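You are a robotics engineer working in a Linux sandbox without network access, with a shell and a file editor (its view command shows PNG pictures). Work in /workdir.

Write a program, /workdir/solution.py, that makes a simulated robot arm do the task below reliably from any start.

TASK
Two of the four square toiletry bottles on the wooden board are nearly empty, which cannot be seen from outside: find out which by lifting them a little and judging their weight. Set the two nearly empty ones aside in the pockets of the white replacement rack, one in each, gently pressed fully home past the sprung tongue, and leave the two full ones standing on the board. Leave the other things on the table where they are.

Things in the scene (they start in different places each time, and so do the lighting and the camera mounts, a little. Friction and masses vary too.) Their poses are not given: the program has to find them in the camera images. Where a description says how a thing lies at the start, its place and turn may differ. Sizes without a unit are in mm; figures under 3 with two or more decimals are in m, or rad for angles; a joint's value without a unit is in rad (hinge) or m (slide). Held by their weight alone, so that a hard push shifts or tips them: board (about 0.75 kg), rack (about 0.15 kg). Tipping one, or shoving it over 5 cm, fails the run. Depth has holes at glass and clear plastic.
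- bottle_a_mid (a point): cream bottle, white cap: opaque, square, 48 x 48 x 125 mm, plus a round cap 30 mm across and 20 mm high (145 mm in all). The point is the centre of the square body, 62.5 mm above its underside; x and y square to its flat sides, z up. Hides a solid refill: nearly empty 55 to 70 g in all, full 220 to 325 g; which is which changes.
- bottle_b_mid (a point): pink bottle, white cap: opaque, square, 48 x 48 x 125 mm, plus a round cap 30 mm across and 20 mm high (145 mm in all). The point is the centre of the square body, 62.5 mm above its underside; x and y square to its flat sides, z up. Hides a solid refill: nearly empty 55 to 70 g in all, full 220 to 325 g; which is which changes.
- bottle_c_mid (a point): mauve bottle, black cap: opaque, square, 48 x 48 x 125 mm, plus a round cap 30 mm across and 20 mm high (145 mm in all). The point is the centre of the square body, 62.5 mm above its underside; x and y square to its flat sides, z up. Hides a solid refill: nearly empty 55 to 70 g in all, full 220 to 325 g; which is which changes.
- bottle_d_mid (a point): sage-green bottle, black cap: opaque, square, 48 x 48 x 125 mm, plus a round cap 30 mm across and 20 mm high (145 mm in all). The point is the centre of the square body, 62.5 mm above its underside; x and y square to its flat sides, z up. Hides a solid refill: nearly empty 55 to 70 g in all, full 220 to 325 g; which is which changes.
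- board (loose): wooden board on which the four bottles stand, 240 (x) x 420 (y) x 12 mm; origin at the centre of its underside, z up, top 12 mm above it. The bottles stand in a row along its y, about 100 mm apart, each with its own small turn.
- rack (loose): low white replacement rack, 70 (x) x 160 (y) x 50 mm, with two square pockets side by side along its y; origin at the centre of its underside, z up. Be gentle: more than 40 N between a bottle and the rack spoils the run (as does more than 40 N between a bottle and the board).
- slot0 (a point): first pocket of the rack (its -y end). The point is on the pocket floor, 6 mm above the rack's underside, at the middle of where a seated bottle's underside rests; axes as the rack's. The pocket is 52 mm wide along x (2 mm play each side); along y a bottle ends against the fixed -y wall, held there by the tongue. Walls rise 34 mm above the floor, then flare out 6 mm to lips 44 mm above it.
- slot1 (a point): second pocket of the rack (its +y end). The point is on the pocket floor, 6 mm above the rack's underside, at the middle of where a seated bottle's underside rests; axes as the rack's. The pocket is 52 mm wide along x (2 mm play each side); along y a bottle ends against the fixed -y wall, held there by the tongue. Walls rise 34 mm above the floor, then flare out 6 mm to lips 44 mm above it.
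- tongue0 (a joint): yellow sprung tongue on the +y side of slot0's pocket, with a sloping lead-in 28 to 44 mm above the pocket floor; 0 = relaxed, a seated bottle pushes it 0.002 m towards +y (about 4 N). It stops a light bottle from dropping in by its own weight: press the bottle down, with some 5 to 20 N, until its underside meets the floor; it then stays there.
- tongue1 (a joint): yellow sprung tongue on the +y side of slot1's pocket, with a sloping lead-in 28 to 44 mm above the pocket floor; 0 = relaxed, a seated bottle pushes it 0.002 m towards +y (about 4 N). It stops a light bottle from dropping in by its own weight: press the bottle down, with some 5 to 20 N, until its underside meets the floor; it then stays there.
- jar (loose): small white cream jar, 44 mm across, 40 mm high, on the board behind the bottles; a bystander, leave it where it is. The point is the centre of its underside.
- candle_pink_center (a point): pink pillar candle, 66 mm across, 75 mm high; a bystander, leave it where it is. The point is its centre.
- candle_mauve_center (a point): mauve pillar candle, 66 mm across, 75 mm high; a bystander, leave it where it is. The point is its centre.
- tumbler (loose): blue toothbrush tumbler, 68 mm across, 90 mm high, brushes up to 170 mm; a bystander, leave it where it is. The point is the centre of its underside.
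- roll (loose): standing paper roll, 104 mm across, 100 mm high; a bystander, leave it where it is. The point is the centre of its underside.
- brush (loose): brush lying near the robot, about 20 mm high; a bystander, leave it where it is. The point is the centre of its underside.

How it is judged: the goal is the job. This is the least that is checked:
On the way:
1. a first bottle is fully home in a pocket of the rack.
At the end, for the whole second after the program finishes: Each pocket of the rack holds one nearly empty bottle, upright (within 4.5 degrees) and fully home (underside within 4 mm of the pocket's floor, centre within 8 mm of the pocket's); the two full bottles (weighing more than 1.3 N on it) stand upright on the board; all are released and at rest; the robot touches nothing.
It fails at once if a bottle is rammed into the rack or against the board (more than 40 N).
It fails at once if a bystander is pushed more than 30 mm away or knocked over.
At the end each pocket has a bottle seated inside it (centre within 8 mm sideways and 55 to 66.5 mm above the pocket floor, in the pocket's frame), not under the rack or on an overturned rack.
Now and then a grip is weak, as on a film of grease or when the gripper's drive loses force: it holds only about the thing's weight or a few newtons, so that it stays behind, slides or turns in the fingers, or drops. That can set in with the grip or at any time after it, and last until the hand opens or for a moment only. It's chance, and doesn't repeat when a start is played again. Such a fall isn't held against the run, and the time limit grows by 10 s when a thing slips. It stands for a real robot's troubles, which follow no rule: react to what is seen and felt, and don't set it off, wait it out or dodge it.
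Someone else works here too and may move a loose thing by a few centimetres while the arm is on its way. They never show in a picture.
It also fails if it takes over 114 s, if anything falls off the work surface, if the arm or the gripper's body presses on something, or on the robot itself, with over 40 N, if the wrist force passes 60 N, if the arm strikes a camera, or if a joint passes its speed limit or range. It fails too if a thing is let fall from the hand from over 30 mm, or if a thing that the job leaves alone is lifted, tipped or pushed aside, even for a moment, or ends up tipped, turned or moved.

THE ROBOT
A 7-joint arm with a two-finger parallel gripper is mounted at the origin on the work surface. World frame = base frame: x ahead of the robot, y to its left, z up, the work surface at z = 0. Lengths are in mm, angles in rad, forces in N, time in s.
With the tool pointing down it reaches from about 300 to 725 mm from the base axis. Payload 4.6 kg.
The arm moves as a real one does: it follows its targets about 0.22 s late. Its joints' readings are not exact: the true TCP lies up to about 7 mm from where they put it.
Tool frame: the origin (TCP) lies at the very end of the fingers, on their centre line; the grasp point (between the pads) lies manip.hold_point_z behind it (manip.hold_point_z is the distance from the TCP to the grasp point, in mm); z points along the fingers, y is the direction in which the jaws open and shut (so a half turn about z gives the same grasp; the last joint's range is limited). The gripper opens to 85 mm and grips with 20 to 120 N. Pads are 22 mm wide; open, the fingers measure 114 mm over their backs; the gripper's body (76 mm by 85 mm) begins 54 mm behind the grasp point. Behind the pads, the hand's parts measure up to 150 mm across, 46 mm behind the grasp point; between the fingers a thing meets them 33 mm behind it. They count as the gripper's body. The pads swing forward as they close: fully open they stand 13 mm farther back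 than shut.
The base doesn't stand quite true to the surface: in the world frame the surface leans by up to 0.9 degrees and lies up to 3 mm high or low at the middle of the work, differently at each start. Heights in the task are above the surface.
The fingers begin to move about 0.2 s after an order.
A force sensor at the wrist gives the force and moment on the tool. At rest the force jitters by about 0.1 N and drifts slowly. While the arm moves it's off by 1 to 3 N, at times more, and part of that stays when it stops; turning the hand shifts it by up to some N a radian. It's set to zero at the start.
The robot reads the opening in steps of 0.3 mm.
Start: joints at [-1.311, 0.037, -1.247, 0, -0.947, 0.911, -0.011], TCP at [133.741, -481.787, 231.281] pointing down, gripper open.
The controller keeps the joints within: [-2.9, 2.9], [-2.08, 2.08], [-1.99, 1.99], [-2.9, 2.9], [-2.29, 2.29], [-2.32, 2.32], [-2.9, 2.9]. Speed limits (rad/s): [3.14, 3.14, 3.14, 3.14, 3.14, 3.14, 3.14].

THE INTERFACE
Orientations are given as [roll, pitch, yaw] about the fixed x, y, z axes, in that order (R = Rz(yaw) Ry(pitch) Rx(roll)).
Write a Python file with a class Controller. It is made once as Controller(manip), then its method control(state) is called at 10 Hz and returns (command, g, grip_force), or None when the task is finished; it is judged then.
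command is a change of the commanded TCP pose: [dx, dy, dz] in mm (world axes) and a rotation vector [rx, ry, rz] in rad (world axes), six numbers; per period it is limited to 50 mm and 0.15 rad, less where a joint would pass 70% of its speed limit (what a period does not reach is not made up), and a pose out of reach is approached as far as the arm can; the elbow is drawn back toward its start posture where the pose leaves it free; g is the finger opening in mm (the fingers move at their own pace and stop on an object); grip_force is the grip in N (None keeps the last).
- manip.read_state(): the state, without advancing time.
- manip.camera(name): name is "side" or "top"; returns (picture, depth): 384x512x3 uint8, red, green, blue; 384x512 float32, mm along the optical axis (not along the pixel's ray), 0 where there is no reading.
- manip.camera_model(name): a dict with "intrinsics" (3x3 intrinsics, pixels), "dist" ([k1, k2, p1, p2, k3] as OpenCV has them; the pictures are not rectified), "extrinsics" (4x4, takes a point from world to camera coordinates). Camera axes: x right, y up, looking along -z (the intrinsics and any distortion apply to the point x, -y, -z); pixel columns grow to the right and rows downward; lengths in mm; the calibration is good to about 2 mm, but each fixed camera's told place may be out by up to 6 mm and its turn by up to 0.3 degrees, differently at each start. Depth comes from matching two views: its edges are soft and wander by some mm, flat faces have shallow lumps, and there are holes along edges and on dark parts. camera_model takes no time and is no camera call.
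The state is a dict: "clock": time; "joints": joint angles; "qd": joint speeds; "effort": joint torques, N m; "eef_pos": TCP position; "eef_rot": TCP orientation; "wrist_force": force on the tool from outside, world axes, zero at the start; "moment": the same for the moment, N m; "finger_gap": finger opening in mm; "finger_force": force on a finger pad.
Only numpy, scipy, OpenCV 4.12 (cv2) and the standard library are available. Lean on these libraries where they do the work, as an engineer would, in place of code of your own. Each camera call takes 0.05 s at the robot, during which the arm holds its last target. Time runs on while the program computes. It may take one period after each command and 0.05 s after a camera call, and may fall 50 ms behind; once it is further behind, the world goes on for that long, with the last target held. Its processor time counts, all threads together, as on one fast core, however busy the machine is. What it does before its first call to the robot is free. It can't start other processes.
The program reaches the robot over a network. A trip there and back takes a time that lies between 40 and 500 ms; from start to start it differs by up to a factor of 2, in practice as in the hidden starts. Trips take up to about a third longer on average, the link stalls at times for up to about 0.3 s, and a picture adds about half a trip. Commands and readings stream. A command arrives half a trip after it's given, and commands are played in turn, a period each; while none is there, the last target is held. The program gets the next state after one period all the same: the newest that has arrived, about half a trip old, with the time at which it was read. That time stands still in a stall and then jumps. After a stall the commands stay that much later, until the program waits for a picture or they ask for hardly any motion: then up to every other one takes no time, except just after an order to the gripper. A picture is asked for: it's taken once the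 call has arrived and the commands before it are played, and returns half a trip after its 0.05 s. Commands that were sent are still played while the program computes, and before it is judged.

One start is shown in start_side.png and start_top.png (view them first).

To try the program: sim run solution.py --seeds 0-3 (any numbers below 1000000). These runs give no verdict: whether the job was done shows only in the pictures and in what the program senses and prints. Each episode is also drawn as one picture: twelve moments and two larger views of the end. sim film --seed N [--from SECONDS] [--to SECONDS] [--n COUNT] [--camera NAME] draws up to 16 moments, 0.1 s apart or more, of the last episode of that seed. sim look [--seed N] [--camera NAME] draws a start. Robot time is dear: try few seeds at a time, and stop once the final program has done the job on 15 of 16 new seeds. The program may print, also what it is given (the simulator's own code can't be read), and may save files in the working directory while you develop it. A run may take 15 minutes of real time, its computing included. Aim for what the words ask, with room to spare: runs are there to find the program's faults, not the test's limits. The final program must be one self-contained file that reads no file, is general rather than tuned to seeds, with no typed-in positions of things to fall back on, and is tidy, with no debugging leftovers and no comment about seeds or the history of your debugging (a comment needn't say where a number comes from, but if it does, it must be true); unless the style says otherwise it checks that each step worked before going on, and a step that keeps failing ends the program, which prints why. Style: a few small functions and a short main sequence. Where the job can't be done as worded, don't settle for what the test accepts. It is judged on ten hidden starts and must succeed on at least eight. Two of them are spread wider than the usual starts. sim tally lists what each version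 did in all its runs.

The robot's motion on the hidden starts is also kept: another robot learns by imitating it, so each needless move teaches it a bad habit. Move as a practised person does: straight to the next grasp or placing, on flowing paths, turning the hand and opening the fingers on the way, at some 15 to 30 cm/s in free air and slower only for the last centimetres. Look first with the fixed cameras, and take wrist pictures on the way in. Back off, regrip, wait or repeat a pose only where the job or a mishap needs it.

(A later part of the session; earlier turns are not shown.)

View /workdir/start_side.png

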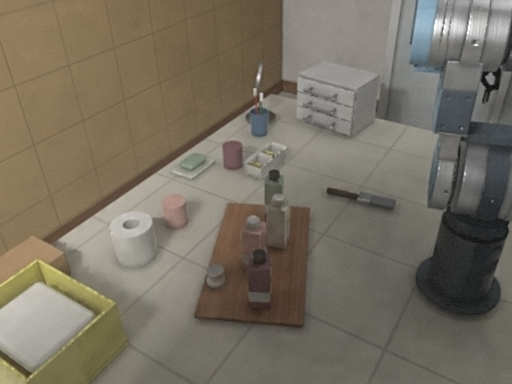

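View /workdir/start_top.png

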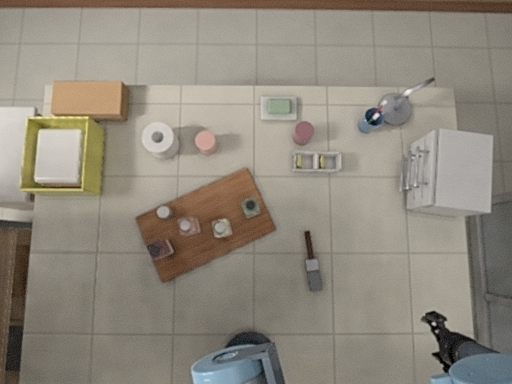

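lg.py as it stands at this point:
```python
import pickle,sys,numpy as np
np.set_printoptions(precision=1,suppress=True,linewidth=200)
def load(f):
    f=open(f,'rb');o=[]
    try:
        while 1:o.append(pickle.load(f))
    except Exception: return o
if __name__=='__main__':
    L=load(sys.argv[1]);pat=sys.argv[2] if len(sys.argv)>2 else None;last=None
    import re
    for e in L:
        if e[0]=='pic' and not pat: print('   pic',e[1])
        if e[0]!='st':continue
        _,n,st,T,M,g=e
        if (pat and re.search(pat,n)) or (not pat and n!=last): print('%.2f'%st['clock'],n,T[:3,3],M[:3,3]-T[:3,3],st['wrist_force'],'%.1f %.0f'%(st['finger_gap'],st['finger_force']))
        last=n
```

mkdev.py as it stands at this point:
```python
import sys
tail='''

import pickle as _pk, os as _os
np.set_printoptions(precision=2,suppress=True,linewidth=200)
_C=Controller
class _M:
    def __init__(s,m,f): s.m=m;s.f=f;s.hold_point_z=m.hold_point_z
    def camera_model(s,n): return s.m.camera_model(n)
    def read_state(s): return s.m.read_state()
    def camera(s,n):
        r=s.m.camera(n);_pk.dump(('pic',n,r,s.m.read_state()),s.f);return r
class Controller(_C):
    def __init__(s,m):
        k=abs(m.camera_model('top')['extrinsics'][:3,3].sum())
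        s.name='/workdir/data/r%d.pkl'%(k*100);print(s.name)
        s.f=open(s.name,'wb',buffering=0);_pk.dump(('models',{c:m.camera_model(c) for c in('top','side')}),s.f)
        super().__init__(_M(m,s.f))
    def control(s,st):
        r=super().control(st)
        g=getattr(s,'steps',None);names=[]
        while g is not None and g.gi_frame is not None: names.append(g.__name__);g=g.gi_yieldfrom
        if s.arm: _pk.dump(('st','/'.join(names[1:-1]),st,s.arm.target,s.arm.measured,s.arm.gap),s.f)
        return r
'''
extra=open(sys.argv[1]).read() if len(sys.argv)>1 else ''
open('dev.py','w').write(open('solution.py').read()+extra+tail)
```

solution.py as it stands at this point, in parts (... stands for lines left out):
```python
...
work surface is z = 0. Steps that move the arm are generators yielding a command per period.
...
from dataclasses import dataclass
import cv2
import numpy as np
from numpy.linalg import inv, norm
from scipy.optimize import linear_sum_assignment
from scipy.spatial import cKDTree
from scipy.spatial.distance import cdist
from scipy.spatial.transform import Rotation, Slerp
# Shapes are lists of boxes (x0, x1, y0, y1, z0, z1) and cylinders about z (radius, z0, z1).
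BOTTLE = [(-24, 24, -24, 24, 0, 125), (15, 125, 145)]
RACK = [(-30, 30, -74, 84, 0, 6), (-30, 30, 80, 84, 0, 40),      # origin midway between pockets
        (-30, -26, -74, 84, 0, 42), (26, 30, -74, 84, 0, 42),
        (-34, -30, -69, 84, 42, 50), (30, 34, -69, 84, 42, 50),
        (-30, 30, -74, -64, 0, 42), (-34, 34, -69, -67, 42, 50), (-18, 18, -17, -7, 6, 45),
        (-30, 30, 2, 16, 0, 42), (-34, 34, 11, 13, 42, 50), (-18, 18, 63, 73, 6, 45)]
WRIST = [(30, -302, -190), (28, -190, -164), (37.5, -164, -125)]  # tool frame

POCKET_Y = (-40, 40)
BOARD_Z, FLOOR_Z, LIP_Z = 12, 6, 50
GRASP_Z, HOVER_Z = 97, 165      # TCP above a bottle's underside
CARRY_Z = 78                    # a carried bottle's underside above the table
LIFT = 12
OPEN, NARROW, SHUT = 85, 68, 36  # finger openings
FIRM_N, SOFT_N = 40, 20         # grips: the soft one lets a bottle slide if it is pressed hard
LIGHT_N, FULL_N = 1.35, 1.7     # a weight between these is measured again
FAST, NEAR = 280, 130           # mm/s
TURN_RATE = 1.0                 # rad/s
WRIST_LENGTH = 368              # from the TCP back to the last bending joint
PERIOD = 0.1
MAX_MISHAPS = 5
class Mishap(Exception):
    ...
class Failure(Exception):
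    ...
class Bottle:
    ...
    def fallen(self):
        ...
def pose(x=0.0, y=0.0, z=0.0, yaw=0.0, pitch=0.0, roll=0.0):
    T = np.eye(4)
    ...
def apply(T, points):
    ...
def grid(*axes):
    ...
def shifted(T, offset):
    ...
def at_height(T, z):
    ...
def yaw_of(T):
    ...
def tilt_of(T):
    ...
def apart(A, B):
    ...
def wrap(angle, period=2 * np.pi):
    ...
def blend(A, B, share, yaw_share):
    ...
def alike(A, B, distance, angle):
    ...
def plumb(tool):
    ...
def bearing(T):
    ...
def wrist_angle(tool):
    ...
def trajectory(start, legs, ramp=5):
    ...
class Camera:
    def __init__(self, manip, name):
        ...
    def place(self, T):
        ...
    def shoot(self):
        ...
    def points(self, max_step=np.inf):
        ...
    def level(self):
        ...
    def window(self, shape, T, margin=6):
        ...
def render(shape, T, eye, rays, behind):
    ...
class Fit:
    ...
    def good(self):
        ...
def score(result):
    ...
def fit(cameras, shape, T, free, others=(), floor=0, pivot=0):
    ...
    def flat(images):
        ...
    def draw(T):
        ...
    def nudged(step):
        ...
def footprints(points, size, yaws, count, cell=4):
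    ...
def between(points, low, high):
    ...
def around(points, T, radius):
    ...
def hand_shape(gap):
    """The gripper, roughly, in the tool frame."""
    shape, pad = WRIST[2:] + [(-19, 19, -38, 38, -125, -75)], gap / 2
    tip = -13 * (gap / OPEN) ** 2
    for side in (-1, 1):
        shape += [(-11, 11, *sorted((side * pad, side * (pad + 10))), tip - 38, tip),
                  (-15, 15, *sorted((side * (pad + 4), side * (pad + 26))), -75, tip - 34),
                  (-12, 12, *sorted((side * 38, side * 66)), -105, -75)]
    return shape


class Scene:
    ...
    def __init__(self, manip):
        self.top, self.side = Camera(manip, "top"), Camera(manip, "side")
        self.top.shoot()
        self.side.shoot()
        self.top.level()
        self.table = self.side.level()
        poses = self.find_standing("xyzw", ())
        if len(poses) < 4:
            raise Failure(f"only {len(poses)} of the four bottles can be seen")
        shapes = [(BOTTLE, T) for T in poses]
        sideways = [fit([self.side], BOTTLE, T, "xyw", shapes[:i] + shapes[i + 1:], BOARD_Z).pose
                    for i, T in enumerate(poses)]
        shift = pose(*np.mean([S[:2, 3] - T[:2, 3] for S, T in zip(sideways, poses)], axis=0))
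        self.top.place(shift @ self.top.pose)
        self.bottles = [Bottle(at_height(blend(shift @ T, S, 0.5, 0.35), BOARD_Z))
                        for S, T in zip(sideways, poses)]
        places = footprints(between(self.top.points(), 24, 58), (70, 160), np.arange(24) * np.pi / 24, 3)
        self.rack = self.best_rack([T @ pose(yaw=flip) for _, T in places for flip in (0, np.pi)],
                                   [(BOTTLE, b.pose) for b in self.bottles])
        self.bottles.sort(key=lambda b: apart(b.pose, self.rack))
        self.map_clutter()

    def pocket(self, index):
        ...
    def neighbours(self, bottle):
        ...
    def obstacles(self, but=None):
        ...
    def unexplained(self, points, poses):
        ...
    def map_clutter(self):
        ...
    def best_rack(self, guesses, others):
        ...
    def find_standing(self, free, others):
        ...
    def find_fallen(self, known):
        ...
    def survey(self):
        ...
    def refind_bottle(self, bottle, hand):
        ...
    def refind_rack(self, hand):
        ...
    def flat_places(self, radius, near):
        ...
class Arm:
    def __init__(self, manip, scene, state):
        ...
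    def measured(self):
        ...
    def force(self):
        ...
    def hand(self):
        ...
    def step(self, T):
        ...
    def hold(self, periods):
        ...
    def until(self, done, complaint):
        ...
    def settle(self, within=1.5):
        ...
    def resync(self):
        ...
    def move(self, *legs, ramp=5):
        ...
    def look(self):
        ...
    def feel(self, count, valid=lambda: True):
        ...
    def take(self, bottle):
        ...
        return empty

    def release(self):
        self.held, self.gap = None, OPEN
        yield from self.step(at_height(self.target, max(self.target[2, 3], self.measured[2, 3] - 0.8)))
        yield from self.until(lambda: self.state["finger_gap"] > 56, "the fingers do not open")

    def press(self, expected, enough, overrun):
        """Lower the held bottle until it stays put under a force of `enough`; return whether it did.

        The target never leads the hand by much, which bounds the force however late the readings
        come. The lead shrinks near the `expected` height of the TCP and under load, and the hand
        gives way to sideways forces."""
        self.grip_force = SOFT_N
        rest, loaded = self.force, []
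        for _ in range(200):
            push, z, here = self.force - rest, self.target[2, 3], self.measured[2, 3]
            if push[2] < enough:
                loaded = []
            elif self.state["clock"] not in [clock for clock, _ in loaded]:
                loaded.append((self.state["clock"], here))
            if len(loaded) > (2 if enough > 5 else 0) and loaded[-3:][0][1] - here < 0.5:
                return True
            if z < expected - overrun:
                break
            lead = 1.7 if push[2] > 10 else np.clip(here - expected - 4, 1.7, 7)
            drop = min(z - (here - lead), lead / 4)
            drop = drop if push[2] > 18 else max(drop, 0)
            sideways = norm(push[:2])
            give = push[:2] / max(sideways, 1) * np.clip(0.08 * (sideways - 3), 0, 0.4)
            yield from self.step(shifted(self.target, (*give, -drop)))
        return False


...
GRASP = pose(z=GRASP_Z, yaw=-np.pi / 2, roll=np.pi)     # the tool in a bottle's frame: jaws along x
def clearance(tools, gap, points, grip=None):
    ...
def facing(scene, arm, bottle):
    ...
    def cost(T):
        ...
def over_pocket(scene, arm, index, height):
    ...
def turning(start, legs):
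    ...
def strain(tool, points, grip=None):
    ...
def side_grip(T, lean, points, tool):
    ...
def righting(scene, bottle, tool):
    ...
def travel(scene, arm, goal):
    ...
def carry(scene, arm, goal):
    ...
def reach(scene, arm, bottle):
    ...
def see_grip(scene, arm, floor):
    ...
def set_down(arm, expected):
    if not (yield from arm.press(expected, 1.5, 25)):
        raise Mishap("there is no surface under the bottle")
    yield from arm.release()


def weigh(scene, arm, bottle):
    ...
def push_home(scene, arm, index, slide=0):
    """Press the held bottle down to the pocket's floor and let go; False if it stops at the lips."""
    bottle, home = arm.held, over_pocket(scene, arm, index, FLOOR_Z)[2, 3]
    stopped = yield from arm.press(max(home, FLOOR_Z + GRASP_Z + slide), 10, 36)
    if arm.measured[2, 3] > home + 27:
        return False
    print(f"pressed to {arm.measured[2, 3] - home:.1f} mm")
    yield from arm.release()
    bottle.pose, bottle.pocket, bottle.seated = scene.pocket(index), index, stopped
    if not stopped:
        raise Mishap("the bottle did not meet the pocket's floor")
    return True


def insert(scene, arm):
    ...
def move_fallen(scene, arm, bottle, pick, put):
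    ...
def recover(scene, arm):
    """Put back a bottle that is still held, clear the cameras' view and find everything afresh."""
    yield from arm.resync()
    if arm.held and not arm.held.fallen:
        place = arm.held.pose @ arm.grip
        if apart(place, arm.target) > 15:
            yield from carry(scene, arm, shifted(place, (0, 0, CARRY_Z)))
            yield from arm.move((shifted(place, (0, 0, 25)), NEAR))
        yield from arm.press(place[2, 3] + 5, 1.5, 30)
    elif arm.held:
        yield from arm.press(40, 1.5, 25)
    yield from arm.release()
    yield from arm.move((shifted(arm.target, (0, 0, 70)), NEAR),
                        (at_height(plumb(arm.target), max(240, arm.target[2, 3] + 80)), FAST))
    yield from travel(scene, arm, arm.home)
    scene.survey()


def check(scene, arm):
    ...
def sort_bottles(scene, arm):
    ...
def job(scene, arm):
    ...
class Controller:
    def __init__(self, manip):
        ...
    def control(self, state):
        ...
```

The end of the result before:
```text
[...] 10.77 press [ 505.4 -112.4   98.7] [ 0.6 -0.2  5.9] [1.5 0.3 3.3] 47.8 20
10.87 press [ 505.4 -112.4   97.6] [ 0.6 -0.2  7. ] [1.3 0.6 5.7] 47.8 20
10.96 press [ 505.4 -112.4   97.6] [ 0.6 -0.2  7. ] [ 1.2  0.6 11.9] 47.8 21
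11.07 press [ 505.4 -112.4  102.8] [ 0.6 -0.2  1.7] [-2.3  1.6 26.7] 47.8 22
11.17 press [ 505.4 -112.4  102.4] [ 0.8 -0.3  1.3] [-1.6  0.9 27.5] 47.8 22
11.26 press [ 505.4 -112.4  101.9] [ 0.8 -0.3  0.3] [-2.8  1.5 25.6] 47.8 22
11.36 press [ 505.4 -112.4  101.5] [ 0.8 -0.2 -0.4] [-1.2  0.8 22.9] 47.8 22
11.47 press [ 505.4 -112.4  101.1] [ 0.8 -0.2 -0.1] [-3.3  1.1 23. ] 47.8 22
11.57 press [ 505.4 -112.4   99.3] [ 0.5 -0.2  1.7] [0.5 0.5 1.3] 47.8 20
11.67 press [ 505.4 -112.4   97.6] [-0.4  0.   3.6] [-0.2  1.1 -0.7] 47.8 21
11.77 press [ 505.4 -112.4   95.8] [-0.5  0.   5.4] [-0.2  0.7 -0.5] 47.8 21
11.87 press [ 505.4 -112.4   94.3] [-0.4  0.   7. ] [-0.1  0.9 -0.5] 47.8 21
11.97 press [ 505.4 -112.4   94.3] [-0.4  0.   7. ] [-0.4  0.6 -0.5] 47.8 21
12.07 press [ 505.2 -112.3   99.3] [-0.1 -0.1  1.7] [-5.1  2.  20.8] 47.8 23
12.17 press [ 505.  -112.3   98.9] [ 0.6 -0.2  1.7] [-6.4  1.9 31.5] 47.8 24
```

```bash
cd /workdir; python3 lg.py data/r166773.pkl '^press|^release' | tail -42 | cut -d' ' -f1,3- | awk 'NR%2==0'; python3 - <<'E'
s=open('solution.py').read()
def rep(a,b):
    global s
    assert s.count(a)==1,a
    s=s.replace(a,b)
def cut(a,b,new):
    global s
    i=s.index(a);j=s.index(b,i);s=s[:i]+new+s[j:]
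rep("[(30, -302, -190), (28, -190, -164), (37.5, -164, -125)]","[(30, -309, -197), (28, -197, -171), (37.5, -171, -132)]")
rep("(-19, 19, -38, 38, -125, -75)","(-19, 19, -38, 38, -132, -80)")
rep("-75, tip - 34)","-80, tip - 36)");rep("-105, -75)]","-112, -80)]")
rep("GRASP_Z, HOVER_Z = 97, 165 ","GRASP_Z, HOVER_Z = 94, 160 ")
cut("        rest, loaded = self.force, []","            sideways =",'''        rest, loaded, snag = self.force, {}, np.inf
        for _ in range(200):
            push, z, here = self.force - rest, self.target[2, 3], self.measured[2, 3]
            loaded = {**loaded, self.state["clock"]: here} if push[2] > enough else {}
            heights = list(loaded.values())[-(3 if enough > 5 else 1):]
            if push[2] > 19 or (len(heights) > 2 or loaded and enough <= 5) and heights[0] - here < 0.5:
                yield from self.step(at_height(self.target, max(z, here - 1)))
                return True
            if z < expected - overrun:
                break
            if push[2] > 10:
                snag = here
            lead = 1.7 if abs(snag - here) < 1.5 else np.clip(here - expected - 4, 1.7, 7)
            drop = np.clip(z - (here - lead), 0, lead / 4)
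''')
rep('''            heights = list(loaded.values())[-(3 if enough > 5 else 1):]
            if push[2] > 19 or (len(heights) > 2 or loaded and enough <= 5) and heights[0] - here < 0.5:
''','''            heights = list(loaded.values())
            if push[2] > 19 or (len(heights) >= readings and heights[-readings] - here < 0.5):
''')
rep("def press(self, expected, enough, overrun):","def press(self, expected, overrun, enough=1.5, readings=1):")
rep("stays put under a force of `enough`; return whether it did.","stays put under `enough` force for so many `readings`;\n        return False if it has not done so `overrun` below the `expected` height of the TCP.")
rep("near the `expected` height of the TCP and under load, and the hand\n        gives way to sideways forces.","near the expected height and after a snag, and the hand gives way\n        to sideways forces.")
rep("arm.press(expected, 1.5, 25)","arm.press(expected, 25)")
rep("slide), 10, 36)","slide), 36, 10, 3)")
rep("+ 5, 1.5, 30)","+ 5, 30)");rep("arm.press(40, 1.5, 25)","arm.press(40, 25)")
rep('''        yield from self.step(at_height(self.target, max(self.target[2, 3], self.measured[2, 3] - 0.8)))
''','')
rep("max(z, here - 1)","max(z, here - 0.8)")
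open('solution.py','w').write(s)
E
python3 mkdev.py x_drop.py; sim run dev.py --seeds 2-3
```

```text
10.76 [472.5  15.1 101.4] [ 1.2 -0.4  4.1] [-0.8  1.4  6.4] 47.8 20
10.96 [472.5  15.1  98.4] [ 1.2 -0.4  7. ] [-0.7  1.   6.4] 47.8 20
11.15 [472.4  15.1 103.2] [ 1.3 -0.4  1.4] [-6.2  2.  23.7] 47.8 21
11.35 [472.3  15.1 102.4] [ 1.3 -0.5 -0.4] [-4.4  1.5 26.4] 47.8 22
11.56 [472.3  15.1 100.2] [ 1.2 -0.5  1.9] [-0.4  1.4  3.9] 47.8 20
11.75 [472.3  15.1  96.7] [ 0.3 -0.5  5.4] [-0.5  1.2  1.7] 47.8 20
11.96 [472.3  15.1  95.2] [ 0.2 -0.3  6.9] [-1.2 -0.  10.2] 47.8 21
12.15 [471.9  15.   99.8] [ 0.7 -0.2  1.1] [-5.8  1.1 27. ] 47.8 23
12.36 [471.6  15.   98.9] [ 1.  -0.2 -0.3] [-7.   1.6 28.2] 47.8 23
12.56 [471.6  15.   96.7] [ 0.7 -0.2  2.1] [-1.4  1.2  0. ] 47.8 21
12.76 [471.6  15.   93.2] [ 0.1 -0.2  5.9] [-1.7  1.1 -0.4] 47.8 21
12.96 [471.6  15.   97. ] [-0.1 -0.2  1.7] [-5.   1.1 18.9] 47.8 23
13.16 [471.   15.1  96.3] [ 0.6 -0.2  1. ] [-8.2  1.9 23.5] 47.8 23
13.36 [470.3  15.1  95.5] [ 1.2 -0.3  0.8] [-8.5  2.1 21.2] 47.8 23
13.56 [470.3  15.1  92. ] [ 1.3 -0.3  4.5] [-1.7  1.2 -0.5] 47.8 21
13.76 [470.3  15.1  89.4] [ 0.6 -0.3  7. ] [-1.2  1.1  6.6] 47.8 21
13.96 [470.1  15.2  94.1] [ 0.6 -0.3  1.4] [-6.6  2.3 27. ] 47.8 24
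14.16 [469.7  15.2  93.3] [ 1.  -0.3  0.1] [-7.   1.8 29.9] 47.8 22
14.35 [469.7  15.2  91.1] [ 1.  -0.3  2.4] [-0.8  1.3  3.8] 47.8 20
14.56 [469.7  15.2  87.6] [ 0.2 -0.3  6. ] [-1.4  1.2 -0.7] 47.8 20
14.76 [469.7  15.2  91.7] [ 0.1 -0.3  1.7] [-3.6  0.5 22.5] 47.8 22
seed 2: ran (79.98 s, 2.18 s of it while the program computed)
  peaks (forces smoothed over 0.04 s; joint_speed as a share of its limit): {'wrist_N': 23.0, 'joint_speed': 0.47}; upsets: ['rack was moved 19 mm at 11.3 s']
  printed:
    /workdir/data/r166773.pkl
    weight 0.86 N, slide -2 mm
    At 14 s: TEST drop.
    weight 0.73 N, slide -8 mm
    pressed to -1.4 mm
    weight 0.65 N, slide 1 mm
    pressed to 0.5 mm
    check [ 1.67  0.34 -0.55] Fit(pose=array([[   0.98,   -0.2 ,    0.  ,  652.11],
           [   0.2 ,    0.98,    0.  , -247.07],
           [   0.  ,    0.  ,    1.  ,    5.45],
           [   0.  ,    0.  ,    0.  ,    1.  ]]), support=np.int64(303), holes=np.float64(0.02572347266881029), hidden=np.float64(0.009554140127388533))
    check [ 2.04 -0.11  2.69] Fit(pose=array([[   0.98,   -0.2 ,    0.  ,  636.79],
           [   0.2 ,    0.98,    0.  , -169.06],
           [   0.  ,    0.  ,    1.  ,    8.69],
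           [   0.  ,    0.  ,    0.  ,    1.  ]]), support=np.int64(604), holes=np.float64(0.016286644951140065), hidden=np.float64(0.001626016260162566))
    Done: both light bottles are home.
seed 3: ran (94.87 s, 2.3 s of it while the program computed)
  peaks (forces smoothed over 0.04 s; joint_speed as a share of its limit): {'wrist_N': 31.79, 'joint_speed': 0.53}; upsets: ['rack was moved 25 mm at 2.5 s']
  printed:
    /workdir/data/r173490.pkl
    weight 0.90 N, slide 0 mm
    At 14 s: TEST drop.
    weight 0.91 N, slide -3 mm
    pressed to -1.8 mm
    weight 3.01 N, slide -3 mm
    weight 0.69 N, slide -2 mm
    pressed to -3.5 mm
    check [ 0.03 -1.13 -0.12] Fit(pose=array([[   0.99,   -0.17,    0.  ,  444.99],
           [   0.17,    0.99,    0.  , -328.51],
           [   0.  ,    0.  ,    1.  ,    5.88],
           [   0.  ,    0.  ,    0.  ,    1.  ]]), support=np.int64(246), holes=np.float64(0.042801556420233464), hidden=np.float64(0.003875968992248069))
    check [-0.76  0.75 -2.98] Fit(pose=array([[   0.99,   -0.17,    0.  ,  430.62],
           [   0.17,    0.99,    0.  , -247.79],
           [   0.  ,    0.  ,    1.  ,    3.02],
           [   0.  ,    0.  ,    0.  ,    1.  ]]), support=np.int64(616), holes=np.float64(0.004846526655896607), hidden=np.float64(0.001612903225806428))
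    Done: both light bottles are home.
seed 2 drawn, picture: /workdir/pics/film_22_2.png
seed 3 drawn, picture: /workdir/pics/film_22_3.png
2 run
```

View /workdir/pics/film_22_3.png

```bash
cd /workdir; python3 lg.py data/r173490.pkl | sed 's/sort_bottles.//' | awk '$1>13' | grep -v pic
```

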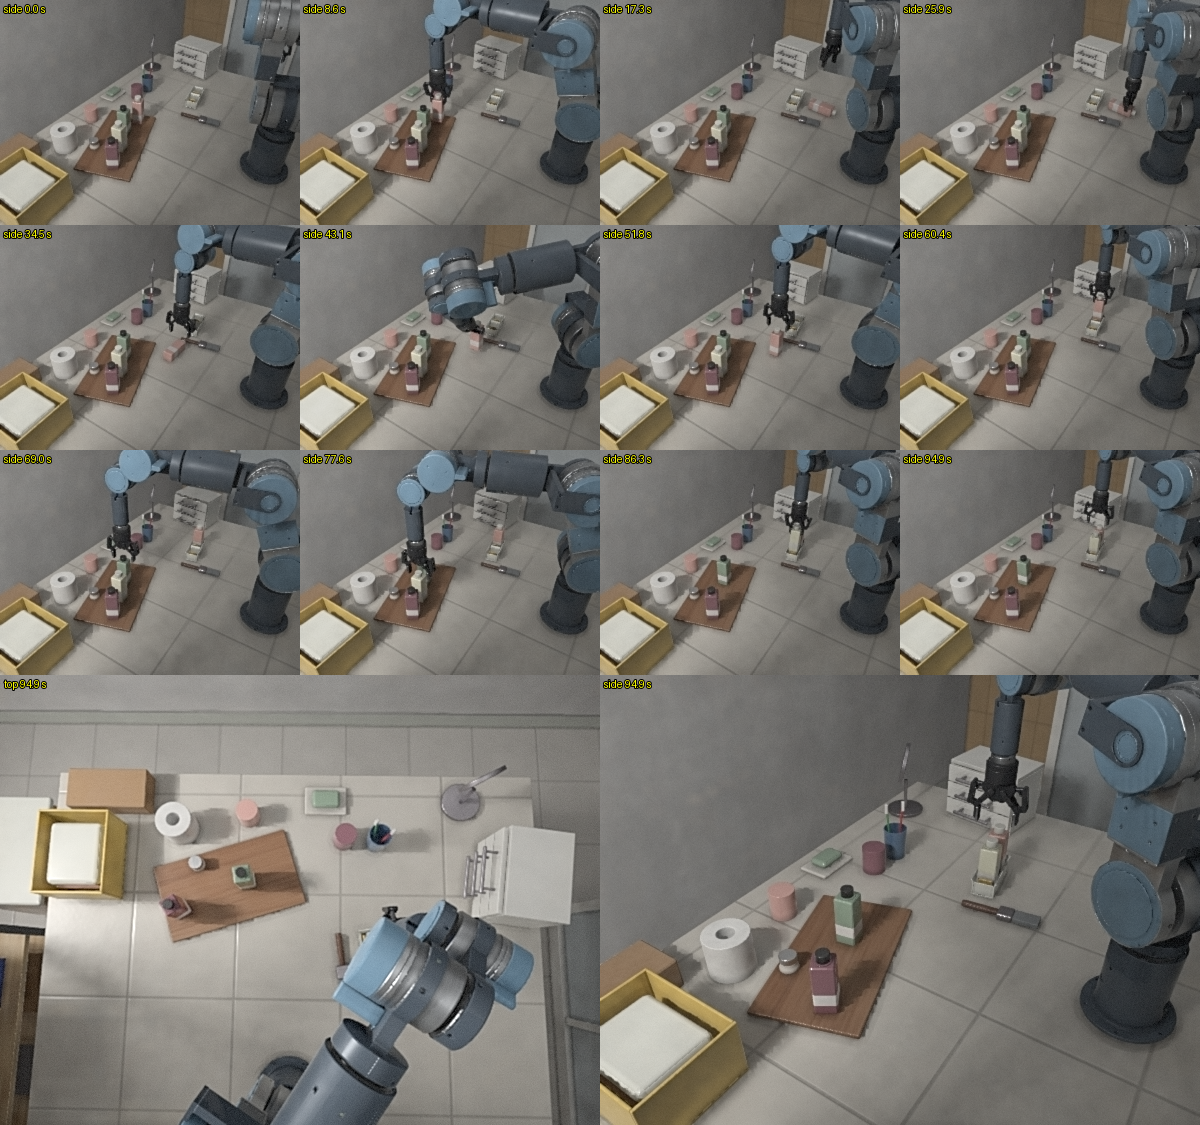

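```text
13.26 insert/release/until/hold [ 321.9 -299.7  103.6] [0.  0.4 0.1] [-1.2 -0.  -1.3] 47.8 41
13.87 insert/hold [ 321.9 -299.7  103.6] [ 0.   0.5 -0.2] [-1.   0.1 -0.5] 68.1 0
14.37 recover/resync/hold [ 321.9 -299.7  103.6] [ 0.   0.5 -0.2] [-0.9  0.2 -0.3] 84.9 0
14.97 recover/move [ 322.  -299.2  105.9] [ 0.   0.  -2.6] [-1.1  0.2 -0.3] 84.9 0
16.57 recover/travel/move [ 318.9 -302.3  239.9] [ -0.1   4.5 -24.8] [-0.6  0.   0.5] 84.9 0
18.27 move_fallen/travel/move [ 139.5 -478.5  235.1] [27.  25.2  1.4] [ 0.2  1.  -0.7] 84.9 0
21.82 move_fallen/move [ 254.2 -285.3  184.4] [-18.5 -32.8  13.6] [-0.6 -0.1  0.4] 68.1 0
22.72 move_fallen/resync/hold [ 254.2 -285.3   87.8] [ 0.3 -0.5 43.7] [-0.5 -0.1  0.6] 68.1 0
23.32 move_fallen/move [ 254.2 -285.4   87. ] [ 0.  -0.1  1.6] [-0.7  0.2  0.1] 68.1 0
24.51 move_fallen/take/settle/until/hold [ 253.4 -283.9   27.8] [ 0.2 -0.5 18.7] [-1.2  0.   0.6] 68.1 0
24.92 move_fallen/take/feel/hold [ 253.4 -283.9   27.8] [-0.   0.1  1. ] [-0.9  0.2 -0.1] 68.1 0
25.42 move_fallen/take/until/hold [ 253.4 -283.9   27.8] [-0.   0.1 -0.7] [-0.9  0.2 -0.2] 62.2 0
25.51 move_fallen/move [ 253.4 -283.9   30.4] [-0.   0.  -3.3] [-1.3 -0.4  0.6] 48.6 0
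29.22 move_fallen/resync/hold [423.1 -56.9  53. ] [ 0.  -0.  25.8] [-1.4 -1.3 -1. ] 47.5 21
29.82 move_fallen/move [423.1 -56.9  50.7] [0. 0. 2.] [-1.1 -0.8 -0.6] 47.5 21
30.22 move_fallen/set_down/press [423.1 -56.9  43. ] [0.2 0.1 9. ] [-1.5 -1.  -0.4] 47.5 21
32.82 move_fallen/set_down/release/until/hold [423.1 -56.9  28.2] [ 0.  -0.   0.7] [-2.8  3.3 10.6] 47.5 21
33.42 move_fallen/move [423.1 -56.9  30.8] [ 0.   0.1 -3.1] [-1.3 -1.1  0.3] 67.8 0
34.82 move_fallen/travel/move [422.9 -60.9 152.2] [  0.5   3.9 -30.1] [-1.2 -0.9 -0.1] 84.9 0
35.57 move_fallen/move [420.6 -99.3 188.2] [  1.6  25.5 -23.9] [-1.3 -0.2  0.3] 68.1 0
37.17 move_fallen/resync/hold [420.6 -99.3  74. ] [-0.   0.3 26.9] [-1.  -0.8 -0.7] 68.1 0
37.77 move_fallen/move [420.7 -98.3  73. ] [-0.1 -1.1  1.1] [-1.3 -1.  -0.5] 68.1 0
38.97 move_fallen/take/settle/until/hold [423.1 -56.9  31.5] [ -0.8 -13.   12.5] [-1.6 -1.2 -0.2] 68.1 0
39.37 move_fallen/take/feel/hold [423.1 -56.9  31.5] [-0.1 -1.1  0.6] [-1.5 -0.7 -0.2] 68.1 0
39.87 move_fallen/take/until/hold [423.1 -56.9  31.5] [-0.1  0.1 -0.6] [-1.3 -0.8 -0.4] 62.2 0
39.97 move_fallen/move [423.1 -56.9  34.1] [-0.1  0.1 -3.1] [-2.3 -9.2 12.6] 47.5 16
42.87 move_fallen/resync/hold [425.  -17.5 125. ] [-0.7 -2.1 26. ] [-1.4 -0.4 -0.7] 47.5 21
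43.47 move_fallen/move [424.9 -17.4 123. ] [-0.  0.  2.] [-1.5 -1.   0. ] 47.5 21
43.86 move_fallen/set_down/press [425.  -17.5 115. ] [-0.   0.1  9.2] [-1.6 -1.  -0.2] 47.5 21
47.07 move_fallen/set_down/release/until/hold [425.  -17.5  97.2] [-0.  -0.1  0.7] [-1.7 -1.  13.4] 47.5 22
47.67 move_fallen/move [425.  -15.6  99. ] [ 0.2 -1.7 -2.6] [-1.4 -1.1  0.2] 67.8 0
49.47 reach/travel/move [425.   27.3 193.6] [ -2.8   4.8 -12.9] [-1.4 -0.6  0.5] 84.9 0
50.17 reach/look/hold [425. -25. 160.] [-0.  37.1 23.2] [-1.1 -1.1  0.6] 84.9 0
50.46 reach/move [424.3 -25.4 157.9] [0.4 1.5 2.6] [-1.2 -1.7  0.6] 84.9 0
52.02 weigh/take/settle/until/hold [422.6 -32.5  94. ] [ 0.3  0.4 25.5] [-1.9 -0.8  0.6] 84.9 0
52.51 weigh/take/feel/hold [422.6 -32.5  94. ] [0.1 0.1 0.5] [-1.4 -1.   0.3] 84.9 0
53.02 weigh/take/until/hold [422.6 -32.5  94. ] [ 0.2  0.  -0.7] [-1.1 -1.   0.1] 79.6 0
53.22 weigh/move [422.6 -32.5  95.7] [ 0.3  0.  -2.4] [-1.3 -1.1 -0. ] 51.0 0
53.72 weigh/settle/until/hold [422.6 -32.5 106. ] [ -0.2   0.1 -12.1] [-1.5 -1.2 -0.9] 47.8 21
54.22 weigh/feel/hold [422.6 -32.5 106. ] [ 0.1  0.1 -1.2] [-1.4 -1.  -0.7] 47.8 21
54.61 insert/insert/carry/move [422.8 -34.9 109.1] [-0.2  2.4 -3.8] [-1.5 -1.2 -0.6] 47.8 21
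56.84 insert/insert/look/hold [ 444.  -327.7  172. ] [-2.9 49.6  0.4] [-0.7 -1.7 -0.8] 47.5 43
57.13 insert/insert/move [ 444.6 -327.3  169.5] [0.1 0.6 1.8] [-1.1 -1.4 -1. ] 47.5 43
58.22 insert/insert/push_home/press [ 444.8 -328.3  148. ] [ 0.1  0.8 18.2] [-1.6 -1.1  0.2] 47.5 43
64.12 insert/insert/push_home/release/until/hold [ 444.8 -328.4   97.7] [ 0.7 -0.2  0.5] [-3.7  3.6 25.6] 47.5 44
64.72 reach/travel/move [ 444.8 -328.4  101.6] [ 0.1  0.3 -4.9] [-1.  -1.  -0.1] 66.5 0
67.33 reach/look/hold [601.9 137.  170.7] [-20.4 -61.6   1. ] [-1.7 -0.6  0.7] 84.9 0
67.62 reach/move [601.6 135.4 166.4] [-0.3 -0.9  2.7] [-0.4 -0.8 -0.3] 84.9 0
69.03 weigh/take/settle/until/hold [603.  137.2 104.7] [ 0.  -0.1 23.5] [-1.2 -0.8  0.3] 84.9 0
69.44 weigh/take/feel/hold [603.  137.2 104.7] [0.1 0.1 1.4] [-1.1 -0.9  0.2] 84.9 0
69.94 weigh/take/until/hold [603.  137.2 104.7] [ 0.3  0.1 -0.5] [-1.2 -1.   0.3] 79.6 0
70.14 weigh/move [603.  137.2 106.3] [ 0.4  0.1 -2.3] [-1.1 -1.   0.1] 51.0 0
70.64 weigh/settle/until/hold [603.  137.2 116.7] [  0.2   0.1 -12.3] [-0.7 -0.6 -3.1] 47.8 21
71.14 weigh/feel/hold [603.  137.2 116.7] [ 0.1  0.  -1.3] [-0.9 -1.  -2.7] 47.8 21
71.54 weigh/set_down/press [603.  137.2 114.9] [0.1 0.  1. ] [-1.1 -1.1 -2.9] 47.8 21
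74.06 weigh/set_down/release/until/hold [603.  137.2 103.4] [0.3 0.1 0.7] [-2.  -0.7  1.5] 47.8 20
74.66 reach/travel/move [603.  137.2 107.3] [ 0.3  0.1 -4.5] [-1.  -1.4 -0.1] 68.1 0
75.86 reach/look/hold [553.1 234.9 171.7] [ 29.3 -54.3  -0.1] [-1.2 -1.  -0.7] 84.9 0
76.16 reach/move [554.6 234.8 168.4] [ 0.6 -0.4  2.7] [-0.6 -0.2  0.1] 84.9 0
77.58 weigh/take/settle/until/hold [553.  235.1 105.7] [ 0.2  0.  24.1] [-1.7 -1.2 -0.3] 84.9 0
78.08 weigh/take/feel/hold [553.  235.1 105.7] [0.1 0.2 0.3] [-1.3 -1.2  0. ] 84.9 0
78.58 weigh/take/until/hold [553.  235.1 105.7] [ 0.1  0.2 -0.6] [-1.4 -0.9 -0. ] 79.6 0
78.78 weigh/move [553.  235.1 107.3] [ 0.1  0.2 -2.3] [-1.3 -1.2  0.3] 51.0 0
79.28 weigh/settle/until/hold [553.  235.1 117.7] [  0.3   0.2 -12.3] [-1.3 -0.9 -0.9] 48.1 21
79.78 weigh/feel/hold [553.  235.1 117.7] [ 0.1  0.1 -1.3] [-1.  -1.  -0.6] 48.1 21
80.17 insert/insert/carry/move [551.  233.  120.3] [ 2.1  2.  -3.4] [-1.2 -1.  -0.5] 48.1 21
83.16 insert/insert/look/hold [ 431.6 -249.4  172. ] [ 5.9 53.2 -0.5] [-0.7 -0.9 -0.8] 47.5 44
83.46 insert/insert/move [ 431.1 -247.4  170.2] [0.  0.6 1.7] [-0.9 -1.9 -1. ] 47.5 44
84.69 insert/insert/push_home/press [ 431.6 -248.8  148. ] [-0.2  1.1 18.5] [-1.  -1.5 -0.5] 47.5 44
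91.09 insert/insert/push_home/release/until/hold [ 431.3 -249.    96.2] [ 0.6 -0.4  0.3] [-3.2  4.  20.8] 47.5 39
91.69 check/move [ 431.3 -249.   100.1] [ 0.3 -0.2 -4.8] [-1.2 -1.1  0.3] 64.3 0
92.59 check/look/hold [ 431.3 -249.   186.2] [  0.5   0.1 -47.5] [-1.5 -1.3 -0.3] 84.9 0
92.89  [ 431.  -248.9  186.2] [ 0.  0. -1.] [-1.3 -0.9  0.1] 84.9 0
```

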